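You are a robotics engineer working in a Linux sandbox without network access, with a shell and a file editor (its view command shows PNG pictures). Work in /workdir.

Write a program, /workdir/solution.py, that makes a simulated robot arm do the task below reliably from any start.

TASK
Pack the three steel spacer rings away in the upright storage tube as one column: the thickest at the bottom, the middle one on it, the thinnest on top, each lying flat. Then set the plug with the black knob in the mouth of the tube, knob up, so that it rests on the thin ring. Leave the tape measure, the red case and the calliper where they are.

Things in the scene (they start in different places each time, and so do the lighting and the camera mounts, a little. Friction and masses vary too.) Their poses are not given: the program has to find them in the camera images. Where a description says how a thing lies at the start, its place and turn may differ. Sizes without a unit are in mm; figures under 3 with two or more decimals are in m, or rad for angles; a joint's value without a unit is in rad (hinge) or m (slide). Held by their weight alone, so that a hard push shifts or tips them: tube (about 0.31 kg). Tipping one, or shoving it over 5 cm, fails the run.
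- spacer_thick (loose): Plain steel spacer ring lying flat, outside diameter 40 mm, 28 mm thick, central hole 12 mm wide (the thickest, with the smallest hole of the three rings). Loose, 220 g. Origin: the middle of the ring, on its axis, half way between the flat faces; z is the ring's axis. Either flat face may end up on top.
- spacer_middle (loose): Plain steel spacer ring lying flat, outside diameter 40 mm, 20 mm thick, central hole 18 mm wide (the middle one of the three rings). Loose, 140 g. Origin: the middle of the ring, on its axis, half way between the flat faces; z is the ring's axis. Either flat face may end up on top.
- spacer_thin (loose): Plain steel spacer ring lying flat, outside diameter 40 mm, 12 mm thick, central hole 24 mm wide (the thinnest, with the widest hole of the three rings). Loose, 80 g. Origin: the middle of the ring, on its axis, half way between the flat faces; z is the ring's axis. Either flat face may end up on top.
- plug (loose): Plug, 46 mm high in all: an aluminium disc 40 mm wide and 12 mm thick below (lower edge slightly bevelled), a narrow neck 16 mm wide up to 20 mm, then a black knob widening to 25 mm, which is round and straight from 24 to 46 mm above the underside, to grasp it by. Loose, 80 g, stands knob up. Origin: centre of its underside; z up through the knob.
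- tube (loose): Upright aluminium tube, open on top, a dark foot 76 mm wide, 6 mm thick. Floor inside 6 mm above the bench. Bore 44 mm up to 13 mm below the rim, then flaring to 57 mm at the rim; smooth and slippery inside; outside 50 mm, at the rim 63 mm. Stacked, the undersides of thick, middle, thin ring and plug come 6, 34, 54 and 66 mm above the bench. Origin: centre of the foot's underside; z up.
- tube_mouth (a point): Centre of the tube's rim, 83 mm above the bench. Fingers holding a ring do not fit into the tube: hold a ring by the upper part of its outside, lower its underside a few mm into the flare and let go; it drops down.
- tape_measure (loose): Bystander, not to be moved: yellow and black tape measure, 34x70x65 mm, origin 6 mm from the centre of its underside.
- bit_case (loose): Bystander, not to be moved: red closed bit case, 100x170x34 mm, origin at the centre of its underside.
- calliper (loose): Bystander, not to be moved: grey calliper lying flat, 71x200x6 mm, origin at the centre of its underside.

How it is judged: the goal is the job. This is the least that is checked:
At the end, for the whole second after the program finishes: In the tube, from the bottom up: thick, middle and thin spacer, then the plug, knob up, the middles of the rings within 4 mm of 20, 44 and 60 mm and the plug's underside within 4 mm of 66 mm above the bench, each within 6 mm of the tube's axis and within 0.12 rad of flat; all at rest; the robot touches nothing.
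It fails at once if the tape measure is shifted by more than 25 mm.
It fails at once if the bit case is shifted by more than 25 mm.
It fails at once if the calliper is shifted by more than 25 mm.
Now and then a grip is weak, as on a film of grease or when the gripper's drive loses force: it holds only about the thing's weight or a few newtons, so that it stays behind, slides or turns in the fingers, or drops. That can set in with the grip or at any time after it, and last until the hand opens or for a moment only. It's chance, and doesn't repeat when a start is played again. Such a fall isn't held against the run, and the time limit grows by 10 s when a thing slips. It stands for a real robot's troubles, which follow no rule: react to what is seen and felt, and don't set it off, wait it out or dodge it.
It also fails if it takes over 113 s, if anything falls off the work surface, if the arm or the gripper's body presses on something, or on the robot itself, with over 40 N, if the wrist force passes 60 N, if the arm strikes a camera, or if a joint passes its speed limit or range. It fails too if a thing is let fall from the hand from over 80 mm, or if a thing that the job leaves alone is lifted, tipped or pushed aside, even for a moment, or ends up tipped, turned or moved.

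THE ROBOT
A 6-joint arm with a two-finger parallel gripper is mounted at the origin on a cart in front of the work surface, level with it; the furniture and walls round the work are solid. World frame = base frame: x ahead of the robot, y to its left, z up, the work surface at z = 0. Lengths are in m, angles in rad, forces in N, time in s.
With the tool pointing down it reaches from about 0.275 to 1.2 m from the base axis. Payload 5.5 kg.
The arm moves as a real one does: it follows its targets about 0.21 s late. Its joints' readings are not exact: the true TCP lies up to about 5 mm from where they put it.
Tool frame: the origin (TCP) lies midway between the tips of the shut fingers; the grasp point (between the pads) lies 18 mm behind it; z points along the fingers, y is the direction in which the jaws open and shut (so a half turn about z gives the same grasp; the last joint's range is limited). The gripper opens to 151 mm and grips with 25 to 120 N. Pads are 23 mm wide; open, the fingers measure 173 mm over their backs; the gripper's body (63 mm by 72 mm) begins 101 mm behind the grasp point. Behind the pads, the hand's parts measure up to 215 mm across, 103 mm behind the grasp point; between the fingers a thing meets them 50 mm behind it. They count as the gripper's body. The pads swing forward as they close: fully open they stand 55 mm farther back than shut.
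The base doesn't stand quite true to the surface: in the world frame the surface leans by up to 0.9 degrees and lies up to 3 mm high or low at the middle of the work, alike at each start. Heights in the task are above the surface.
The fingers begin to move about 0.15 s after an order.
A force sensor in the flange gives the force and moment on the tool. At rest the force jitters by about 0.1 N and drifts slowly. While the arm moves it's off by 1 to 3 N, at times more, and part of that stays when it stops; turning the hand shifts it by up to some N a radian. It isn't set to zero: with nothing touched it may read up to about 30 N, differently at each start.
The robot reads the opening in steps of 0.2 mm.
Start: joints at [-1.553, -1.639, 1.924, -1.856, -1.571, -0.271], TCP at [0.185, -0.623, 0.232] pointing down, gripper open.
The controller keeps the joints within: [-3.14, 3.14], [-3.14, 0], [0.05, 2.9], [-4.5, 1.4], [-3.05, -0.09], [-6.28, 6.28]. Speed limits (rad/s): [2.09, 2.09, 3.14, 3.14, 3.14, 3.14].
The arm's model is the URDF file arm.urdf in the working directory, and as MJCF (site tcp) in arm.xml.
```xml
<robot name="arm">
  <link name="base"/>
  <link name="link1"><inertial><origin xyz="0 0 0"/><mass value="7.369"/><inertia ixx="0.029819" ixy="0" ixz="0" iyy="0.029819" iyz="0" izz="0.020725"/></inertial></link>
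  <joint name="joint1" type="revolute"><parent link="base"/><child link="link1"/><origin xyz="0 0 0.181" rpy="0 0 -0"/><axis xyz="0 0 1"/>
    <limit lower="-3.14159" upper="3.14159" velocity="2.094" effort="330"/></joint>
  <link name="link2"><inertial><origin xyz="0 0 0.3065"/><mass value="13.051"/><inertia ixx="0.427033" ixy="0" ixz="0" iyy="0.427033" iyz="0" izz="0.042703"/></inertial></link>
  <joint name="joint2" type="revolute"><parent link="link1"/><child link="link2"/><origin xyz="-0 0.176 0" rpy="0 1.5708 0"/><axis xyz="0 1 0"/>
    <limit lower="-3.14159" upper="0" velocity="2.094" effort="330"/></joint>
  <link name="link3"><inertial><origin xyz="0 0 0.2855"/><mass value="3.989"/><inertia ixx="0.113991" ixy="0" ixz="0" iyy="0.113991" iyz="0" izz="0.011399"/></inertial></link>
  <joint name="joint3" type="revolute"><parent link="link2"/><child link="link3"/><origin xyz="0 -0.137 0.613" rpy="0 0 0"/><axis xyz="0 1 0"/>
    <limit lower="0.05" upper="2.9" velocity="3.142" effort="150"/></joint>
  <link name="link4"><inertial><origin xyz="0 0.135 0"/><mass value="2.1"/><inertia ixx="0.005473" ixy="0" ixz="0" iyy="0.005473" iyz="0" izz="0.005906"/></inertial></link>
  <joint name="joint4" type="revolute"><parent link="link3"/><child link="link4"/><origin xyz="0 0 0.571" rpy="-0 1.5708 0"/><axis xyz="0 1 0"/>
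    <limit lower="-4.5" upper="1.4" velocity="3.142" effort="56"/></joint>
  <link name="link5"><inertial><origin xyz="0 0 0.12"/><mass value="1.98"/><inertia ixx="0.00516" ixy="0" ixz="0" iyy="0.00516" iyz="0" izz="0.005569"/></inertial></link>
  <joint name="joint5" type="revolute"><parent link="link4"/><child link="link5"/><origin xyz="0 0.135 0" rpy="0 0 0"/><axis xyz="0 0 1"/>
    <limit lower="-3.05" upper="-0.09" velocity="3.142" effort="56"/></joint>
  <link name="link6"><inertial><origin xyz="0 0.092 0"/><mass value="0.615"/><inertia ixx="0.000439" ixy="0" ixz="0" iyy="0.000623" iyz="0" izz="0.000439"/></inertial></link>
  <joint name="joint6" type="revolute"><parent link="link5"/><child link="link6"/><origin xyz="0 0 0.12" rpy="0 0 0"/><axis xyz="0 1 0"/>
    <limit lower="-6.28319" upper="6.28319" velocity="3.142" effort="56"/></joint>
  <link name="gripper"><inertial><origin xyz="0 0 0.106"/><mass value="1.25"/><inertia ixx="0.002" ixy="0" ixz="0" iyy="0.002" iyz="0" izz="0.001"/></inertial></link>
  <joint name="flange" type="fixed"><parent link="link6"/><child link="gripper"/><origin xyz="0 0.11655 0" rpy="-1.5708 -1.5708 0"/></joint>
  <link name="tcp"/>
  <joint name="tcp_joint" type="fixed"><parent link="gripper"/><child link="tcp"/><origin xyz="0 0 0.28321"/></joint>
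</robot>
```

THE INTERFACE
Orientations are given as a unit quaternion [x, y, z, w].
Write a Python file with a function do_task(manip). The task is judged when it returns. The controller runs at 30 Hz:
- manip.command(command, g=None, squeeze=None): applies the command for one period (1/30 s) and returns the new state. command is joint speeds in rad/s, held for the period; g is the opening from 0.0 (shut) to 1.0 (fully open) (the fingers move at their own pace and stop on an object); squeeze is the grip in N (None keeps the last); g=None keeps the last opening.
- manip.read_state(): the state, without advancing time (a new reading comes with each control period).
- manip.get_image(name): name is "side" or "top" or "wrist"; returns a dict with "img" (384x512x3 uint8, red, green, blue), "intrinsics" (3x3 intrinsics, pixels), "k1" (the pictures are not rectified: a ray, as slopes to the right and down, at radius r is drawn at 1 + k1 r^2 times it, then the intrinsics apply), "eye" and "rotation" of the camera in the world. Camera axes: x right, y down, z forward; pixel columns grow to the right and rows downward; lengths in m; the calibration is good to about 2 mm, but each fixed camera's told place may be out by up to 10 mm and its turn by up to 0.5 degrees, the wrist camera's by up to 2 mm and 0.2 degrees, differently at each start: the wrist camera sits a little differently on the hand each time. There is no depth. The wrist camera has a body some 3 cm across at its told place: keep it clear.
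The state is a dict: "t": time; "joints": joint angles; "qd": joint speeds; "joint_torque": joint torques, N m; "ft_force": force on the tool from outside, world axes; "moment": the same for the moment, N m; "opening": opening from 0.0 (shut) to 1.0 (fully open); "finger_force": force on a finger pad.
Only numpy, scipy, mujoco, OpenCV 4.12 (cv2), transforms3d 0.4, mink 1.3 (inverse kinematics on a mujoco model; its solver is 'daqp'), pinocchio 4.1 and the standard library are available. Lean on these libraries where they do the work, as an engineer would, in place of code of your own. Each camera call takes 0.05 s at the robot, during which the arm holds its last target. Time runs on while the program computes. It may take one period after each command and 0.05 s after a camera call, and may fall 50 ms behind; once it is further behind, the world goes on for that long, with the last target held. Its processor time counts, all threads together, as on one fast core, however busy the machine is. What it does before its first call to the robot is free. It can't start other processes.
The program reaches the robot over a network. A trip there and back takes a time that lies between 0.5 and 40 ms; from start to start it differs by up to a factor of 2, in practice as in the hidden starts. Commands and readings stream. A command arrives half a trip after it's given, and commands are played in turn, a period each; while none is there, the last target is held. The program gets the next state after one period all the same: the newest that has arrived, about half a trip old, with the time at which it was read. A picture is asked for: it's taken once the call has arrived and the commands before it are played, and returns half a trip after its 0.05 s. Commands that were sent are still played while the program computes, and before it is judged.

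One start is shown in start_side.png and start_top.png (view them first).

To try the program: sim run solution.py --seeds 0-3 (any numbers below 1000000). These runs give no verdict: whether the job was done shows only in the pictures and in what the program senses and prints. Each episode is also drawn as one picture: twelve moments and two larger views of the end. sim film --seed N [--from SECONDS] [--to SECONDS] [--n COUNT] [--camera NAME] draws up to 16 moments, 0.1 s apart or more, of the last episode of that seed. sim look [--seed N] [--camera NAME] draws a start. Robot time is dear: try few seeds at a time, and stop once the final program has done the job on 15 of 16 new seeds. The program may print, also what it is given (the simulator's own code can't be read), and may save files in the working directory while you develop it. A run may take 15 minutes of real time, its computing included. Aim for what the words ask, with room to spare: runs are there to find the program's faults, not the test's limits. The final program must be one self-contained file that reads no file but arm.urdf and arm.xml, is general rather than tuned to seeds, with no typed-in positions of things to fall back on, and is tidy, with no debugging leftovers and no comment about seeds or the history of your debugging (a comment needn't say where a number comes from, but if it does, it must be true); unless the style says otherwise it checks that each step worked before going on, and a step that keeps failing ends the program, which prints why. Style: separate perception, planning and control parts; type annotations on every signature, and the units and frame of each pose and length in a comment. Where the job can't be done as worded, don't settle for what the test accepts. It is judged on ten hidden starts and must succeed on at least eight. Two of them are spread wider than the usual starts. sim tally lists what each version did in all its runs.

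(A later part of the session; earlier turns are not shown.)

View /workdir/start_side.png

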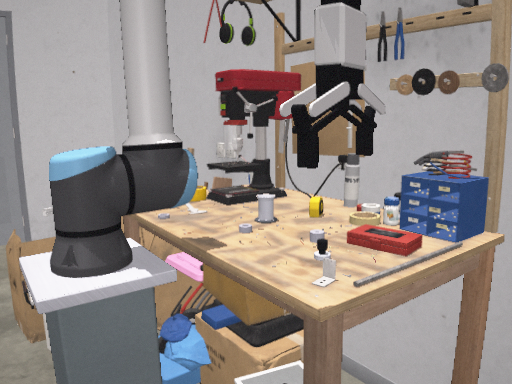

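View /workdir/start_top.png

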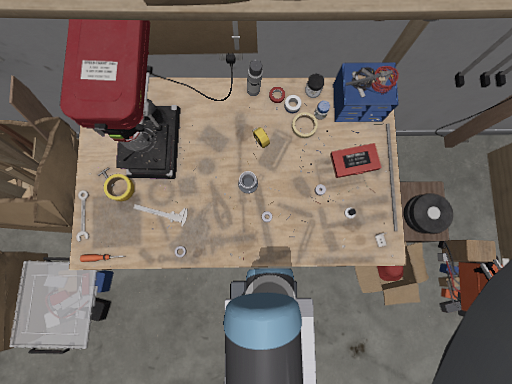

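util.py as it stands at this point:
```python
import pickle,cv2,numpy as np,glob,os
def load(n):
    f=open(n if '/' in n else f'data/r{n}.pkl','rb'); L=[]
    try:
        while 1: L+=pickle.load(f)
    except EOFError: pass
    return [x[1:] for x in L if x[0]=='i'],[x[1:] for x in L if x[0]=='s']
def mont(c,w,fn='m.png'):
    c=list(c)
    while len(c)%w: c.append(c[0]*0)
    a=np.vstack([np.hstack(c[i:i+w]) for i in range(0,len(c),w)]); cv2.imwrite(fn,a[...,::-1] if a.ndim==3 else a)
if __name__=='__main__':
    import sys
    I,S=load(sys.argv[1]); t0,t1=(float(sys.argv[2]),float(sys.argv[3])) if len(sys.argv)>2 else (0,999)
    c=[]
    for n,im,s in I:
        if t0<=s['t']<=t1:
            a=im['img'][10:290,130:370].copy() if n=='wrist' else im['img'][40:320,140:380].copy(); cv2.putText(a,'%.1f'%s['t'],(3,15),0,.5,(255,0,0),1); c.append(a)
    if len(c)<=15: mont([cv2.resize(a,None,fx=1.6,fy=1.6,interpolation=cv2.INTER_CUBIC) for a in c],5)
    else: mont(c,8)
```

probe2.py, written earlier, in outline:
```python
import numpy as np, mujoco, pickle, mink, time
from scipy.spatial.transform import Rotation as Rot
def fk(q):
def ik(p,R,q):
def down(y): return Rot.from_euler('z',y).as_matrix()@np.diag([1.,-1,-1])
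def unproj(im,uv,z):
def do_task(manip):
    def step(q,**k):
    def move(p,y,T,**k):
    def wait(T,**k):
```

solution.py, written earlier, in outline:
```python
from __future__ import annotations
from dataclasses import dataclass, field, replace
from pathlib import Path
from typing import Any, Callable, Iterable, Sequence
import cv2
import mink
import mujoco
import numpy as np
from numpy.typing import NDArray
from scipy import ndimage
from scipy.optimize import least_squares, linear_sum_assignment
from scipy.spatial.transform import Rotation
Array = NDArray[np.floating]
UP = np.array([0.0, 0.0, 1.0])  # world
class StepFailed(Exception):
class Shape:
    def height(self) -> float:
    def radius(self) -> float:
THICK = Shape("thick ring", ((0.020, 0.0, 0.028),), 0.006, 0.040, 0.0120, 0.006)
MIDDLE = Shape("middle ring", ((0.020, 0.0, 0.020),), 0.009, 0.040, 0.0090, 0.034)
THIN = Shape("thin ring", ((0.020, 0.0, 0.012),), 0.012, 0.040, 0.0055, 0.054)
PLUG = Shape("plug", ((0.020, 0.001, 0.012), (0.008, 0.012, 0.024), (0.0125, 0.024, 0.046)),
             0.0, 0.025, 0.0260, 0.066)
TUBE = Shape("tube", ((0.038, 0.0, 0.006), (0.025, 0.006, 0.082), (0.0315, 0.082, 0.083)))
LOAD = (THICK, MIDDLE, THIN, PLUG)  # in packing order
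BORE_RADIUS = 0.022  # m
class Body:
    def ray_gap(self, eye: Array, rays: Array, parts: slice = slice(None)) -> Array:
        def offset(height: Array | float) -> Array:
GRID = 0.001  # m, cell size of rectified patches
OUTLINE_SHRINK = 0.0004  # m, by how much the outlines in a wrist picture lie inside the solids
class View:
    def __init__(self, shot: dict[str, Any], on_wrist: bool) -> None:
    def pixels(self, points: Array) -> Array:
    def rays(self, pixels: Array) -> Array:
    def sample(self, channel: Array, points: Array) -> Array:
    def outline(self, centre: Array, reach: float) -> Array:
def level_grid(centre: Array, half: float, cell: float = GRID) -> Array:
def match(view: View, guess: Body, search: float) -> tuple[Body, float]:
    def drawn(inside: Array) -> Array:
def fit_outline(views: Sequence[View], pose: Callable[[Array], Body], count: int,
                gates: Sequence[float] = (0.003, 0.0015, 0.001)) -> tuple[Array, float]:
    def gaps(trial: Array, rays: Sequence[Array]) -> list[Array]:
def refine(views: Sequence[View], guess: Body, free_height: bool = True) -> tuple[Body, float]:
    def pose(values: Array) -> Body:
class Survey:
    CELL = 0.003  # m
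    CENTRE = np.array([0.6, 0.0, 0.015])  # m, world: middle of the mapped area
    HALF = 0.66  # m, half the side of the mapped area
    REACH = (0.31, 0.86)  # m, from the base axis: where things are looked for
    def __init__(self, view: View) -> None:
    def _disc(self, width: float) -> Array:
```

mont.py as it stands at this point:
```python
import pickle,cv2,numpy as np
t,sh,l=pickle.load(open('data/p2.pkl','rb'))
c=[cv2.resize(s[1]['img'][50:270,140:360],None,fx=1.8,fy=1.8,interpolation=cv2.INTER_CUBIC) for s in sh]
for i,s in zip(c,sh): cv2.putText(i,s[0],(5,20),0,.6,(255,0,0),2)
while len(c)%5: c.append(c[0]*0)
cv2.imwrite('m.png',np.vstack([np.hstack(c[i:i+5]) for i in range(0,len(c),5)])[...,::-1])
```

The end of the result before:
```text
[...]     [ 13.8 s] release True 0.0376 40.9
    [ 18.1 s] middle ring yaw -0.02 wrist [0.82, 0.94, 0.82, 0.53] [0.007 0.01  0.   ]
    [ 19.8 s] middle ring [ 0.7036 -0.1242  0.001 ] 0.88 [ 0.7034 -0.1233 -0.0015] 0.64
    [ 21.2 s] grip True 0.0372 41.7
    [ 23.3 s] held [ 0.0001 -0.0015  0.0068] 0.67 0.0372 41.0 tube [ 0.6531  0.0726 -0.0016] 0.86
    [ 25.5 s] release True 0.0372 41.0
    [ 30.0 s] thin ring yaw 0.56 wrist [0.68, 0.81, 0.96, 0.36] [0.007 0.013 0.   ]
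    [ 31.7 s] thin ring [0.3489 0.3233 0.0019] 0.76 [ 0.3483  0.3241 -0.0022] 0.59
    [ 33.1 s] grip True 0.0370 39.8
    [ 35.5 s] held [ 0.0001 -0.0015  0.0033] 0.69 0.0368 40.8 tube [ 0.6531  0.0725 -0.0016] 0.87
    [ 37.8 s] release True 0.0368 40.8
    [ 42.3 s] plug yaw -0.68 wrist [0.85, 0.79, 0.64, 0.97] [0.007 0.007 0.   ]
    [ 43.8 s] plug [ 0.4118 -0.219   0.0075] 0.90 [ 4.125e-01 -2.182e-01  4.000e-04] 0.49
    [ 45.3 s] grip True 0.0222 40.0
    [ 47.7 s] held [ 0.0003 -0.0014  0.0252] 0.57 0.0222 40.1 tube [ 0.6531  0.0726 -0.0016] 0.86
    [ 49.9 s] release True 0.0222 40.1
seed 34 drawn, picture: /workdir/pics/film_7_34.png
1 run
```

```bash
cd /workdir; python util.py 31782685; cp m.png m2.png; python util.py 33864264
```

View /workdir/m.png

View /workdir/m2.png

View /workdir/pics/film_7_34.png

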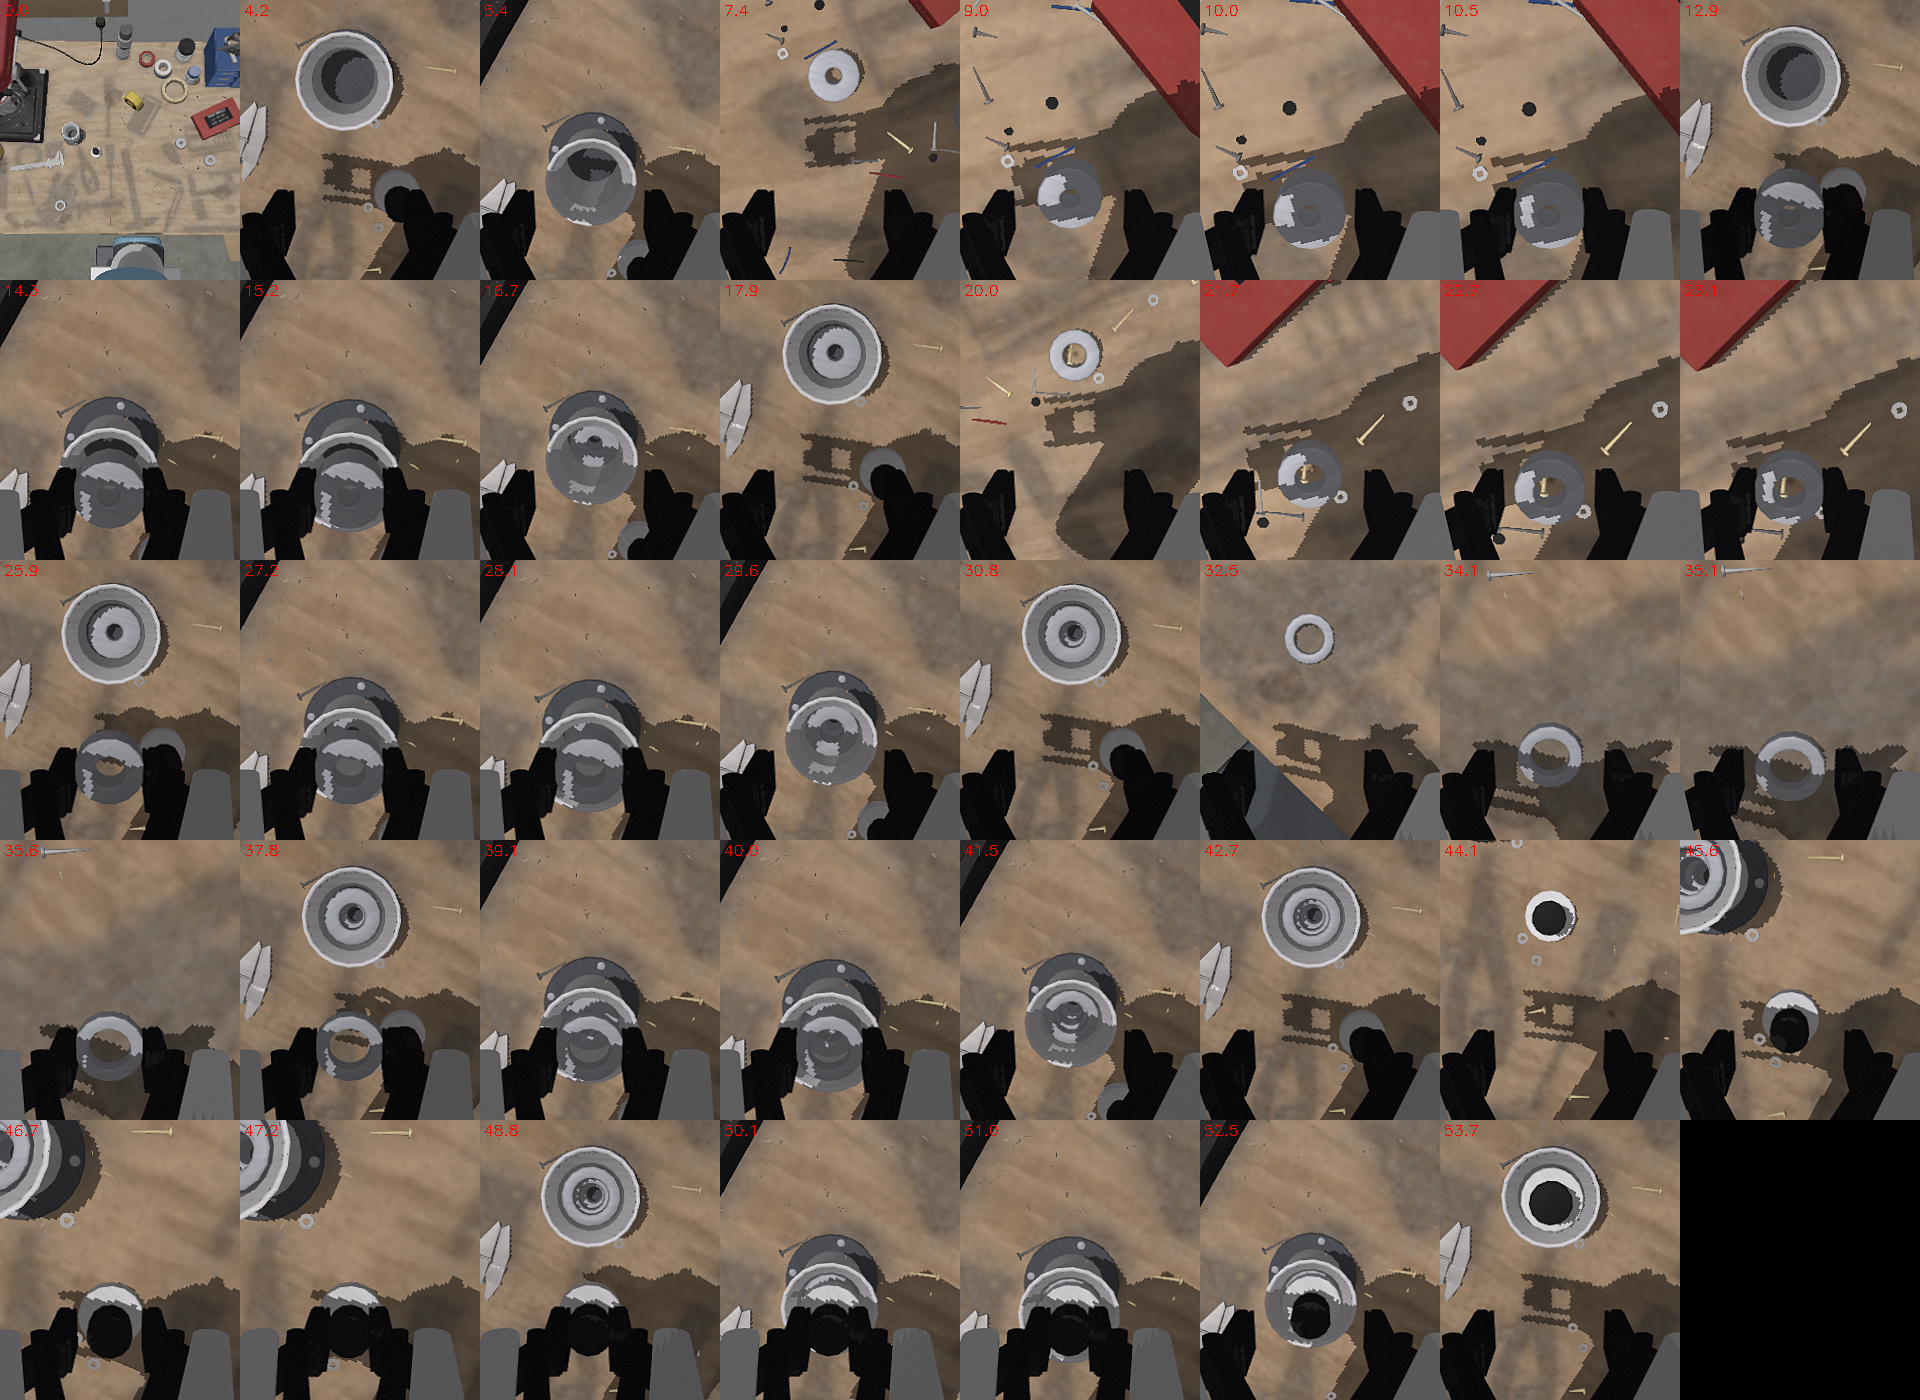

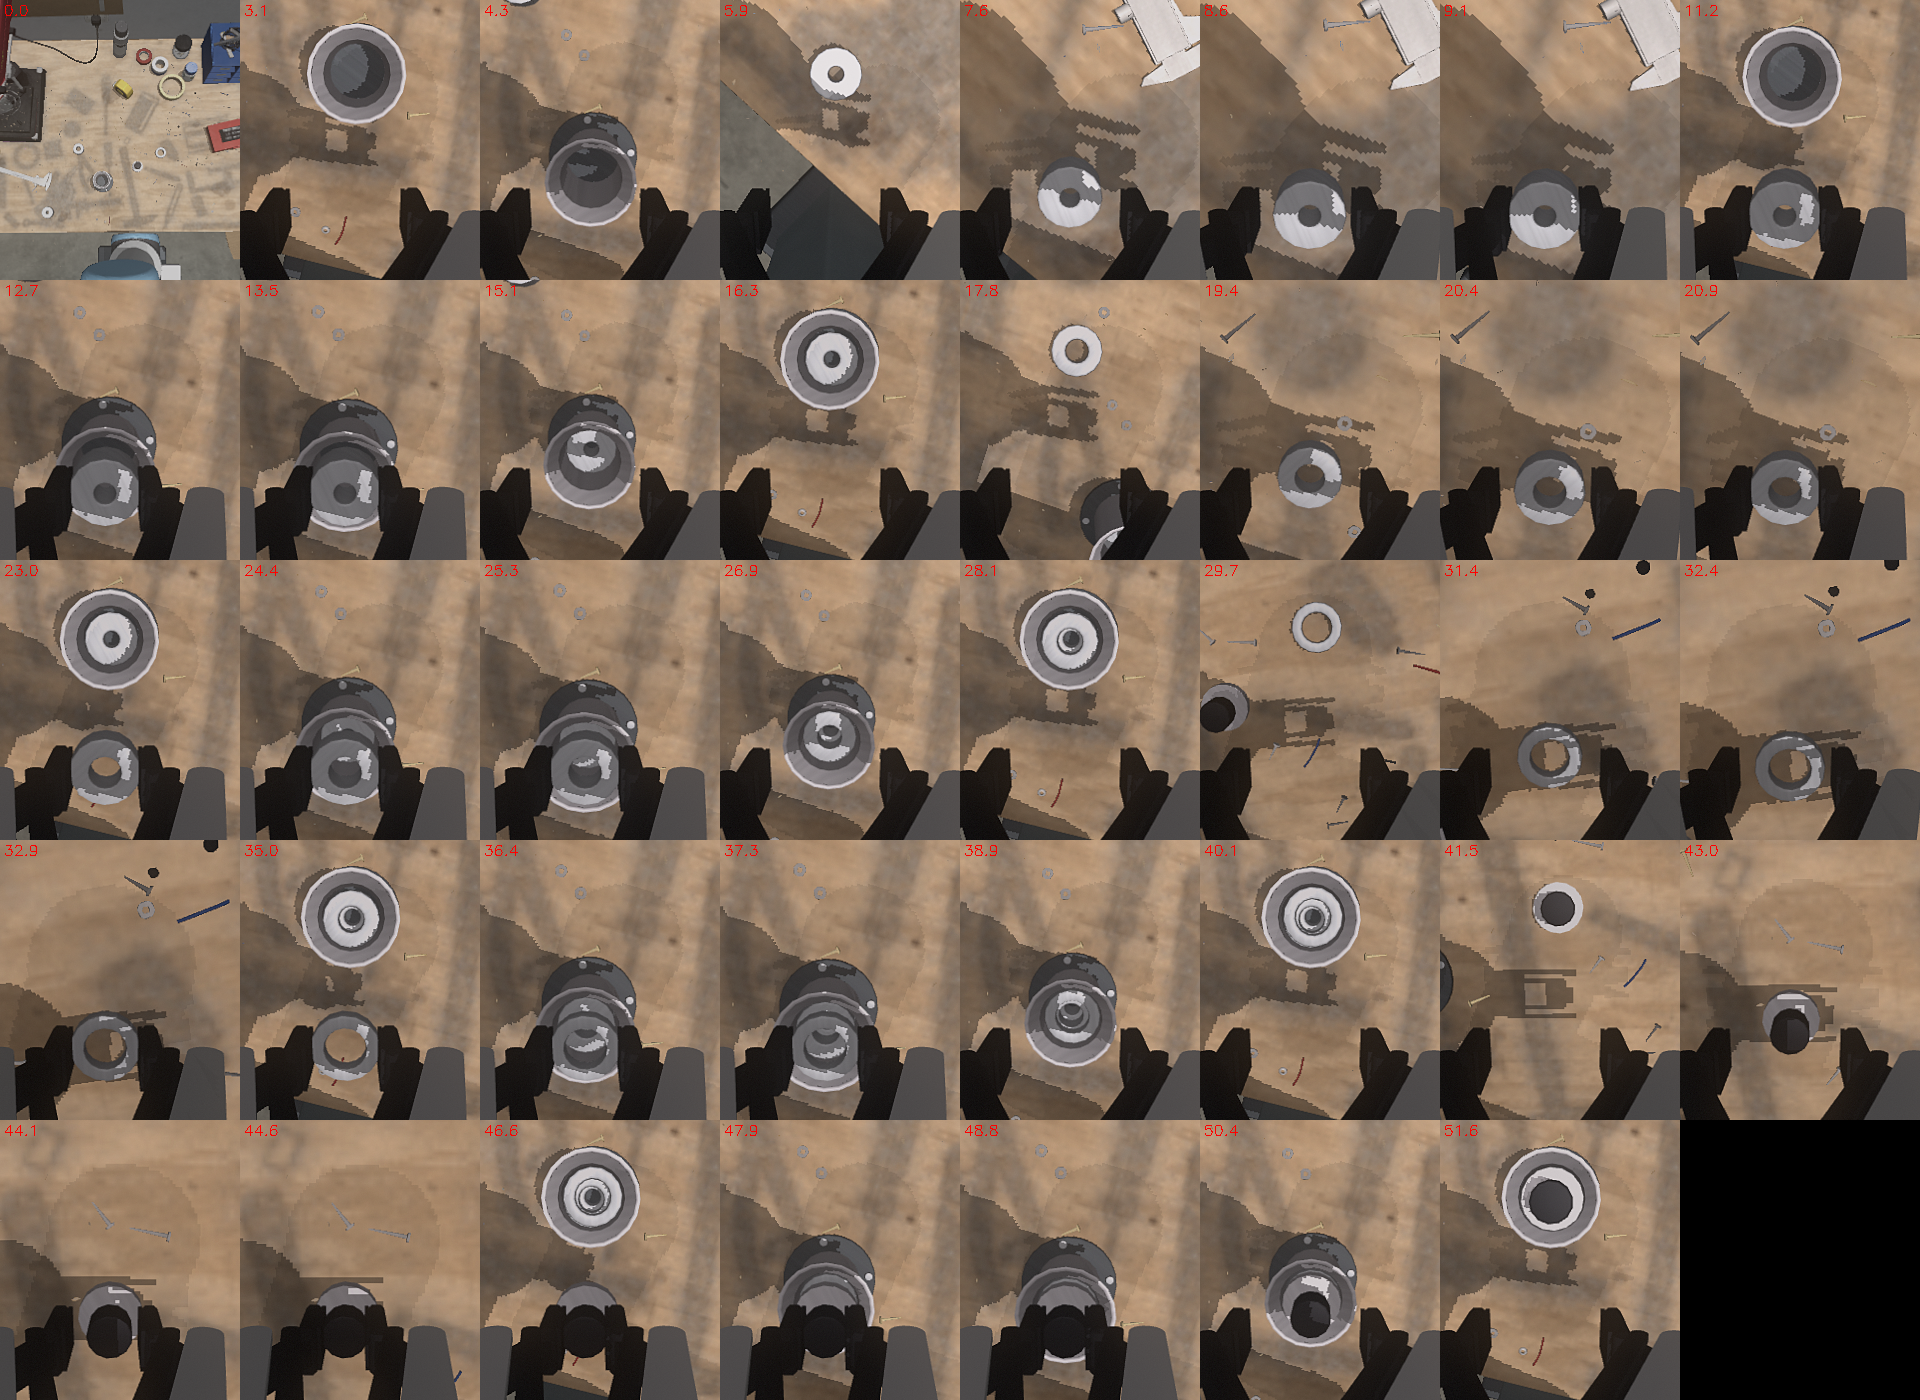

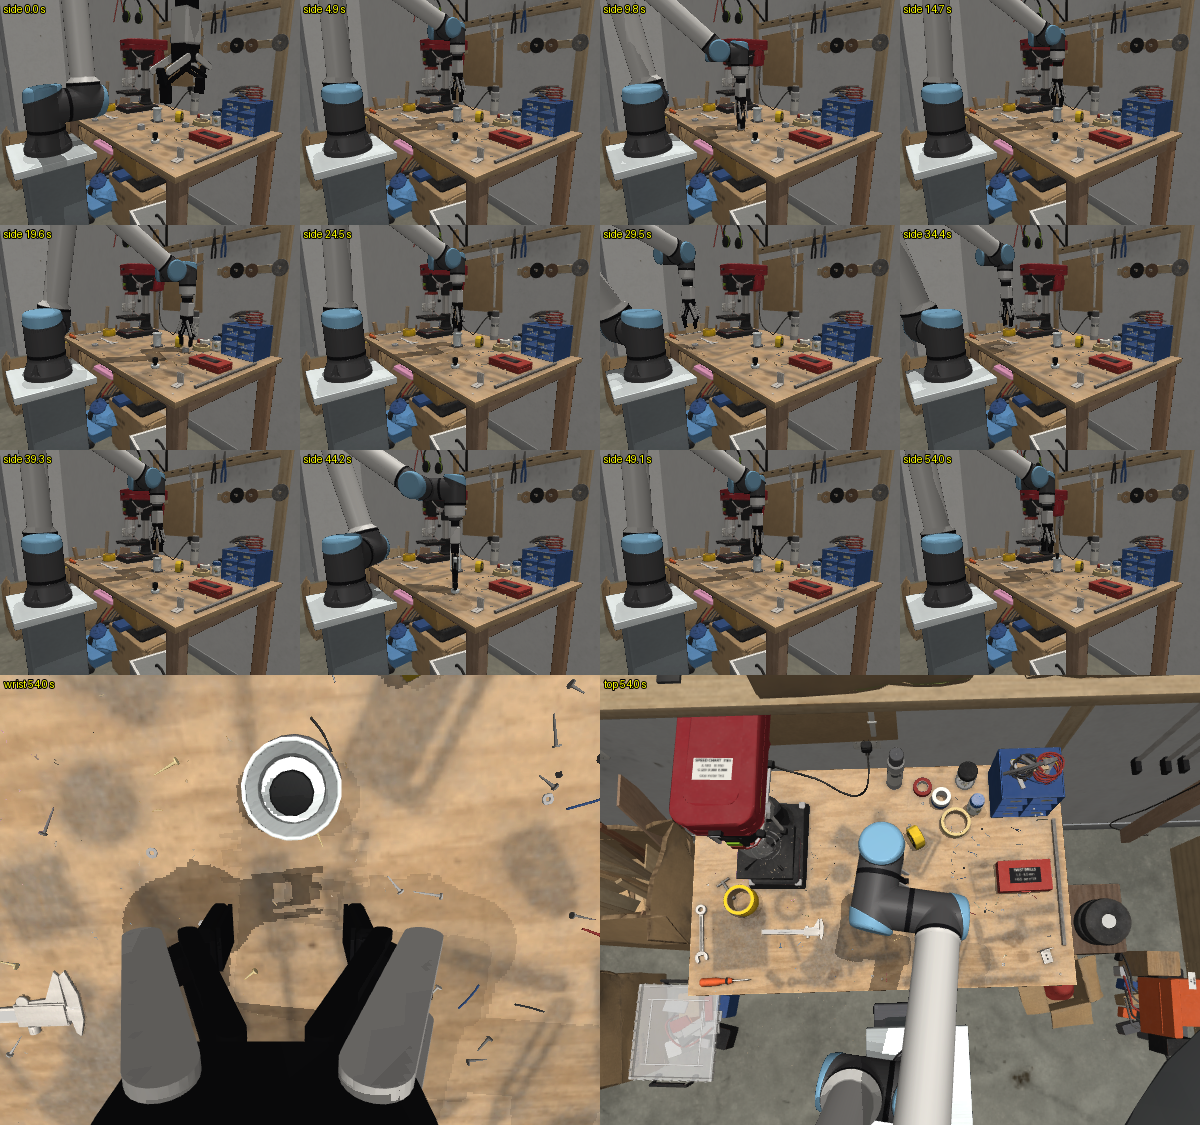

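```bash
cd /workdir; cat > t3.py <<'E'
from solution import *
from util import *
from probe2 import fk
import sys
def tips(v,p,R,op):
    zt=-tip_setback(op); eye=R.T@(v.eye-p)
    def edge(pts,d,L=12):
        a=v.pixels(p+pts@R.T); n=v.pixels(p+(pts+d*1e-3)@R.T)-a; n/=np.linalg.norm(n,axis=1,keepdims=True)
        st=np.arange(-L,L+.1,.25); line=(a[:,None]+st[:,None]*n[:,None]).astype('f4'); pr=cv2.remap(v.light,line,None,1)
        g=np.diff(pr,axis=1); mid=st[1:]-.125
        k=np.argmax(pr>pr[:,:12].mean(1,keepdims=True)+20,1); g=np.maximum(g,0)*(abs(mid-st[k][:,None])<1.8); g=np.maximum(g-.3*g.max(1,keepdims=True),0)+1e-9
        r=v.rays(a+n*(g@mid/g.sum(1))[:,None])@R
        return eye+r*((zt-eye[2])/r[:,2:])
    xs=np.linspace(-.005,.006,12)
    y=[np.median(edge(np.c_[xs,0*xs+s*op/2,0*xs+zt],np.array([0,-s,0]),9)[:,1]) for s in(1,-1)]
    x=np.mean([np.median(edge(np.c_[0*xs+.0115,yy+s*np.linspace(.003,.007,12),0*xs+zt],np.array([1,0,0]),9)[:,0]) for s,yy in zip((1,-1),y)])
    m=np.array([x,np.mean(y),zt]); k=op/(y[0]-y[1]); return (eye+(m-eye)*k-[.0115,0,zt])*1e3
for n in sys.argv[1:]:
    I,S=load(n); print(n); A={}
    for nm,im,s in I:
        op=s['opening']*.151
        if nm=='wrist' and op>.05: A.setdefault(round(op*1e3),[]).append(tips(View(im,True),*fk(s['joints']),op))
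    for k,a in A.items(): print(k,np.median(a,0).round(2),np.array(a)[:,2].round(1))
    p,R=fk(s['joints']); print('told',R.T@(im['eye']-p),im['intrinsics'][0])
t,sh,l=pickle.load(open('data/p2.pkl','rb'))
print([tips(View(im,True),*fk(s['joints']),s['opening']*.151).round(1) for n,im,s in sh[10:13]])
E
python t3.py 33864264 31782685 33255494
```

```text
33864264
62 [ 0.44 -0.53 -1.17] [-16.7  -1.2  -1.3  -0.8  -1.1 -17.7  -1.2  -0.9  -1.2 -16.7  -0.9  -0.7  -1.2 -17.1  -1.1  -0.8  -1.2  -1. ]
52 [ 0.33 -0.54 -0.69] [-0.7 -0.9 -0.3]
told [ 0.0828  0.0053 -0.2226] [406.5601   0.     248.8765]
31782685
62 [ 1.61 -2.79 -1.47] [-1.8 -1.6 -1.3 -1.4 -1.6 -1.6 -1.2 -1.  -1.4 -1.6 -1.5 -1.  -1.6 -1.5 -1.3 -1.3 -1.6 -1.5]
52 [ 1.39 -2.84 -0.68] [-0.5 -0.7 -0.7]
told [ 0.0828  0.0053 -0.2225] [406.5601   0.     248.8765]
33255494
62 [ 0.33 -1.48 -0.96] [-0.9 -1.  -0.9 -0.8 -1.  -1.  -0.9 -0.8 -1.  -1.  -1.2 -0.7 -1.  -0.9 -0.9 -0.7 -1.  -1. ]
52 [ 0.45 -1.48 -0.96] [-1.  -1.3 -0.9]
told [ 0.0829  0.0053 -0.2226] [406.5601   0.     248.8765]
[array([ 0.6, -0.5, -1.3]), array([ 0.3, -0.5, -0.7]), array([ 0.3, -0.5, -0.7])]
```

```bash
cd /workdir; python - <<'E'
from util import *
np.set_printoptions(precision=2,suppress=True)
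I,S=load('31782685')
for s,g in S:
    if 12.6<s['t']<14.1: print(round(s['t'],2),s['ft_force'],round(s['opening']*151,1),round(s['finger_force'],1))
E
cat > probe3.py <<'E'
import sys,pickle,numpy as np
sys.path.insert(0,'/workdir')
from solution import *
def do_task(m):
    r=Robot(m); P=Packer(r); out=[]
    def shot(): return (m.get_image('wrist'),r.state)
    for sh in (TUBE,THIN,MIDDLE,THICK):
        b,yaw,far=P.find(sh); V=[shot()]
        b,_=refine([far],b); h=P.hover(b.base,yaw); r.move(h); V.append(shot())
        if sh is not TUBE: r.move(h.at_height(b.base[2]+sh.height+.006)); V.append(shot())
        b,_=refine([far,r.look()],b)
        op=.052 if sh is TUBE else .062
        r.set_opening(op); z=b.base[2]+(.083 if sh is TUBE else 0)-tip_setback(op)
        r.move(Pose(np.r_[b.base[:2],z+.006],yaw),pace=.7); r.hold(.2); V.append(shot()); f0=r.state['ft_force'][2]
        for i in range(200):
            r.step(r.target.at_height(r.target.position[2]-.0018/30))
            if r.state['ft_force'][2]-f0>1.5: break
        zt=r.pose().position[2]+tip_setback(op)-(.083 if sh is TUBE else 0)
        r.step(r.target.at_height(r.target.position[2]+.002)); r.set_opening(.062)
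        print(sh.name,i,'est',b.base[2].round(4),'touch',round(zt,4)); out.append((sh.name,b.base,zt,V)); r.move(h)
    pickle.dump(out,open('/workdir/data/t%d.pkl'%(P.survey.view.eye[0]*1e6),'wb'))
E
sim run probe3.py --seeds 0-3
```

```text
12.62 [-4.47 -2.42  0.79] 37.0 46.4
12.65 [-4.44 -2.47  0.53] 37.0 46.4
12.78 [-4.22 -2.57  0.47] 37.0 46.4
12.81 [-4.25 -2.64  0.34] 37.0 46.4
12.84 [-4.41 -3.05  0.37] 37.0 46.4
12.88 [-4.23 -2.83  0.49] 37.0 46.4
12.91 [-4.09 -2.7   0.4 ] 37.0 46.4
12.94 [-4.41 -2.66  0.53] 37.0 46.4
12.97 [-4.07 -2.77  0.87] 37.0 46.4
13.01 [-4.26 -2.51  0.83] 37.0 46.4
13.04 [-4.46 -2.36  1.03] 37.0 46.4
13.07 [-3.55 -1.95  0.92] 37.0 46.4
13.11 [-4.59 -2.82  0.79] 37.0 46.4
13.14 [-4.4  -2.28  0.65] 37.0 46.4
13.18 [-4.13 -2.04  1.43] 37.0 46.4
13.21 [-3.88 -2.93  0.84] 37.0 46.4
13.24 [-4.02 -2.76 -0.01] 37.0 46.4
13.28 [-4.17 -2.73 -0.52] 37.0 46.4
13.31 [-3.99 -3.21 -0.06] 37.0 46.4
13.34 [-4.66 -3.44 -0.31] 37.0 46.4
13.38 [-4.83 -2.65 -0.45] 37.0 46.4
13.41 [-4.85 -2.04 -0.08] 37.0 46.4
13.44 [-4.59 -2.41 -0.15] 37.0 46.4
13.47 [-4.5  -1.82  0.15] 37.0 46.4
13.51 [-4.19 -1.58 -0.26] 37.0 46.4
13.54 [-4.46 -1.47  0.07] 37.0 46.4
13.67 [-4.92 -1.38 -0.01] 37.0 46.4
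13.7 [-4.94 -2.32  0.  ] 37.0 46.4
13.73 [-4.89 -1.75 -0.06] 37.0 46.4
13.77 [-4.89 -2.07 -0.01] 37.0 46.4
13.8 [-4.67 -1.97  0.31] 37.0 46.4
13.83 [-4.61 -2.32  0.44] 37.6 36.1
13.87 [-5.24 -1.95  2.19] 42.1 0.0
13.9 [-4.99 -1.95  1.8 ] 47.4 0.0
13.93 [-4.78 -1.72  2.23] 52.6 0.0
13.97 [-4.77 -1.83  1.8 ] 57.9 0.0
14.0 [-4.96 -1.89  2.38] 61.6 0.0
14.03 [-4.88 -2.28  1.92] 62.0 0.0
14.07 [-4.84 -2.03  1.74] 62.0 0.0
seed 0: ran (41.63 s, 0.47 s of it while the program computed)
  peaks (forces smoothed over 0.04 s; joint_speed as a share of its limit): {'wrist_N': 8.73, 'joint_speed': 0.45}
  printed:
    [  4.2 s] tube yaw 0.53 wrist [0.95] [-0.004  0.002  0.   ]
    tube 87 est -0.0022 touch -0.001
    [ 12.6 s] thin ring yaw 0.81 wrist [0.68, 0.82, 0.96, 0.37] [-0.004 -0.001  0.   ]
    thin ring 75 est -0.0023 touch -0.0004
    [ 22.9 s] middle ring yaw -0.30 wrist [0.81, 0.94, 0.82, 0.52] [-0.001 -0.001  0.   ]
    middle ring 77 est -0.0008 touch 0.001
    [ 32.0 s] thick ring yaw -0.27 wrist [0.91, 0.83, 0.64, 0.56] [-0.001  0.     0.   ]
    thick ring 86 est -0.0009 touch 0.0003
seed 1: ran (41.63 s, 0.44 s of it while the program computed)
  peaks (forces smoothed over 0.04 s; joint_speed as a share of its limit): {'wrist_N': 8.14, 'joint_speed': 0.58}
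  printed:
    [  3.1 s] tube yaw -0.30 wrist [0.95] [ 0.013 -0.013  0.   ]
    tube 87 est -0.001 touch 0.0002
    [ 11.4 s] thin ring yaw -0.02 wrist [0.64, 0.78, 0.94, 0.32] [ 0.012 -0.01   0.   ]
    thin ring 87 est -0.0019 touch -0.0008
    [ 21.6 s] middle ring yaw -0.90 wrist [0.83, 0.96, 0.85, 0.51] [ 0.011 -0.016  0.   ]
    middle ring 77 est 0.0001 touch 0.0018
    [ 32.0 s] thick ring yaw 0.34 wrist [0.96, 0.87, 0.68, 0.6] [ 0.01  -0.009  0.   ]
    thick ring 84 est -0.002 touch -0.0006
seed 2: ran (38.73 s, 0.39 s of it while the program computed)
  peaks (forces smoothed over 0.04 s; joint_speed as a share of its limit): {'wrist_N': 7.2, 'joint_speed': 0.65}
  printed:
    [  3.6 s] tube yaw 0.77 wrist [0.97] [-0.005 -0.003  0.   ]
    tube 74 est -0.0025 touch -0.0005
    [ 11.9 s] thin ring yaw -0.49 wrist [0.65, 0.77, 0.93, 0.37] [-0.006 -0.003  0.   ]
    thin ring 61 est -0.0009 touch 0.0018
    [ 21.0 s] middle ring yaw 0.12 wrist [0.83, 0.95, 0.84, 0.67] [-0.006 -0.003  0.   ]
    middle ring 69 est -0.0025 touch -0.0003
    [ 30.0 s] thick ring yaw 0.23 wrist [0.96, 0.87, 0.67, 0.67] [-0.006 -0.004  0.   ]
    thick ring 61 est -0.0029 touch -0.0001
seed 3: ran (39.98 s, 0.44 s of it while the program computed)
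  peaks (forces smoothed over 0.04 s; joint_speed as a share of its limit): {'wrist_N': 7.32, 'joint_speed': 0.49}
  printed:
    [  2.9 s] tube yaw -0.02 wrist [0.96] [0.004 0.008 0.   ]
    tube 92 est -0.0005 touch 0.0004
    [ 11.0 s] thin ring yaw 0.16 wrist [0.66, 0.79, 0.95, 0.41] [0.004 0.009 0.   ]
    thin ring 89 est -0.0018 touch -0.0008
    [ 20.6 s] middle ring yaw 0.28 wrist [0.84, 0.96, 0.83, 0.55] [0.004 0.009 0.   ]
    middle ring 81 est -0.002 touch -0.0005
    [ 30.4 s] thick ring yaw -0.44 wrist [0.92, 0.84, 0.64, 0.79] [0.002 0.007 0.   ]
    thick ring 90 est -0.0001 touch 0.0009
seed 0 drawn, picture: /workdir/pics/film_11_0.png
seed 1 drawn, picture: /workdir/pics/film_11_1.png
seed 2 drawn, picture: /workdir/pics/film_11_2.png
seed 3 drawn, picture: /workdir/pics/film_11_3.png
4 run
```

```bash
cd /workdir; cat > t4.py <<'E'
import sys; sys.argv=sys.argv[:1]
from t3 import *
import solution
SH={s.name:s for s in (TUBE,*LOAD)}
def fitb(vs,b,bias=True):
    ol=[v.outline(b.base+[0,0,b.shape.height/2],b.shape.radius+b.shape.height/3+.01) for v in vs]; x=np.r_[0,0,0,.0004]
    g=lambda x,o:[replace(b,base=b.base+x[:3]).ray_gap(v.eye,r)+x[3] for v,r in zip(vs,o)]
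    for gate in(.003,.0015,.001):
        n=[r[abs(k)<gate] for r,k in zip(ol,g(x,ol))]
        x=least_squares(lambda x:np.concatenate(g(x,n))*1e3,x,x_scale=1e-3,loss='cauchy',f_scale=.5).x
    return b.base[2]+x[2],x[3]
T=[]
for f in sorted(glob.glob('data/t*.pkl'),key=os.path.getmtime):
    D=pickle.load(open(f,'rb'))
    tp=np.median([tips(View(V[0][0],True),*fk(V[0][1]['joints']),V[0][1]['opening']*.151) for n,b,z,V in D],0); print(f,tp)
    for n,b,z,V in D:
        vs=[View(im,True) for im,s in V]; B=Body(SH[n],b)
        e=[refine([v],B)[0].base[2] for v in (vs[0],vs[1],vs[-2],vs[-1])]+[refine([vs[0],vs[1]],B)[0].base[2],refine([vs[0],vs[-2]],B)[0].base[2]]
        fb=[fitb([vs[0],vs[-2]],B),fitb([vs[-2]],B)]
        print(n.ljust(12),((np.array(e+[a for a,_ in fb])-z)*1e3).round(1),[round(c*1e3,2) for _,c in fb])
E
python t4.py
```

```text
[array([ 0.6, -0.5, -1.3]), array([ 0.3, -0.5, -0.7]), array([ 0.3, -0.5, -0.7])]
data/t323371.pkl [ 0.1119 -0.653  -0.2545]
tube         [-1.2 -2.1 -2.1 -2.2 -2.  -2.  -2.2 -7. ] [np.float64(0.33), np.float64(-0.28)]
thin ring    [ 0.7 -3.8 -3.8 -3.8 -2.8 -2.9 -2.8 -3.9] [np.float64(0.37), np.float64(0.38)]
middle ring  [ 0.2 -3.  -3.8 -3.6 -1.3 -2.1 -1.8 -3.4] [np.float64(0.47), np.float64(0.43)]
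thick ring   [ 1.2 -2.7 -3.6 -3.1 -1.8 -2.7 -2.5 -3.5] [np.float64(0.38), np.float64(0.39)]
data/t333435.pkl [ 0.3518 -2.5814 -0.0894]
tube         [-1.5 -1.5 -1.5 -1.2 -1.2 -1.2 -0.9 -3.8] [np.float64(0.46), np.float64(0.07)]
thin ring    [ 1.1 -4.3 -3.3 -3.3 -1.  -1.2 -1.3 -3. ] [np.float64(0.32), np.float64(0.42)]
middle ring  [ 0.8 -3.3 -3.2 -3.3 -1.5 -1.7 -1.6 -2.9] [np.float64(0.42), np.float64(0.43)]
thick ring   [ 1.5 -0.9 -2.5 -2.6 -0.3 -1.4 -1.5 -2. ] [np.float64(0.32), np.float64(0.42)]
data/t338642.pkl [ 0.4483 -0.4894 -1.2065]
tube         [-0.7 -1.8 -1.8 -1.5 -1.2 -1.2 -0.8 -5.6] [np.float64(0.47), np.float64(-0.12)]
thin ring    [ 2.9 -1.5 -2.4 -2.6 -1.5 -2.  -2.6 -2.3] [np.float64(0.22), np.float64(0.39)]
middle ring  [ 1.6 -2.6 -2.9 -3.  -1.5 -1.6 -1.6 -2.8] [np.float64(0.3), np.float64(0.38)]
thick ring   [ 1.3 -2.2 -2.6 -2.6 -0.9 -1.2 -1.3 -2.4] [np.float64(0.33), np.float64(0.4)]
data/t338128.pkl [ 1.6845 -1.0067 -1.4161]
tube         [ 0.2 -1.2 -1.2 -0.8 -0.9 -0.9 -1.  -3.9] [np.float64(0.36), np.float64(0.02)]
thin ring    [-0.1 -2.4 -2.3 -2.3 -1.3 -1.  -1.  -2.3] [np.float64(0.37), np.float64(0.4)]
middle ring  [ 1.1 -1.5 -2.3 -2.4 -1.3 -1.5 -1.4 -1.9] [np.float64(0.41), np.float64(0.43)]
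thick ring   [ 1.7 -1.3 -2.1 -2.3 -0.4 -0.9 -1.2 -2.4] [np.float64(0.3), np.float64(0.36)]
```

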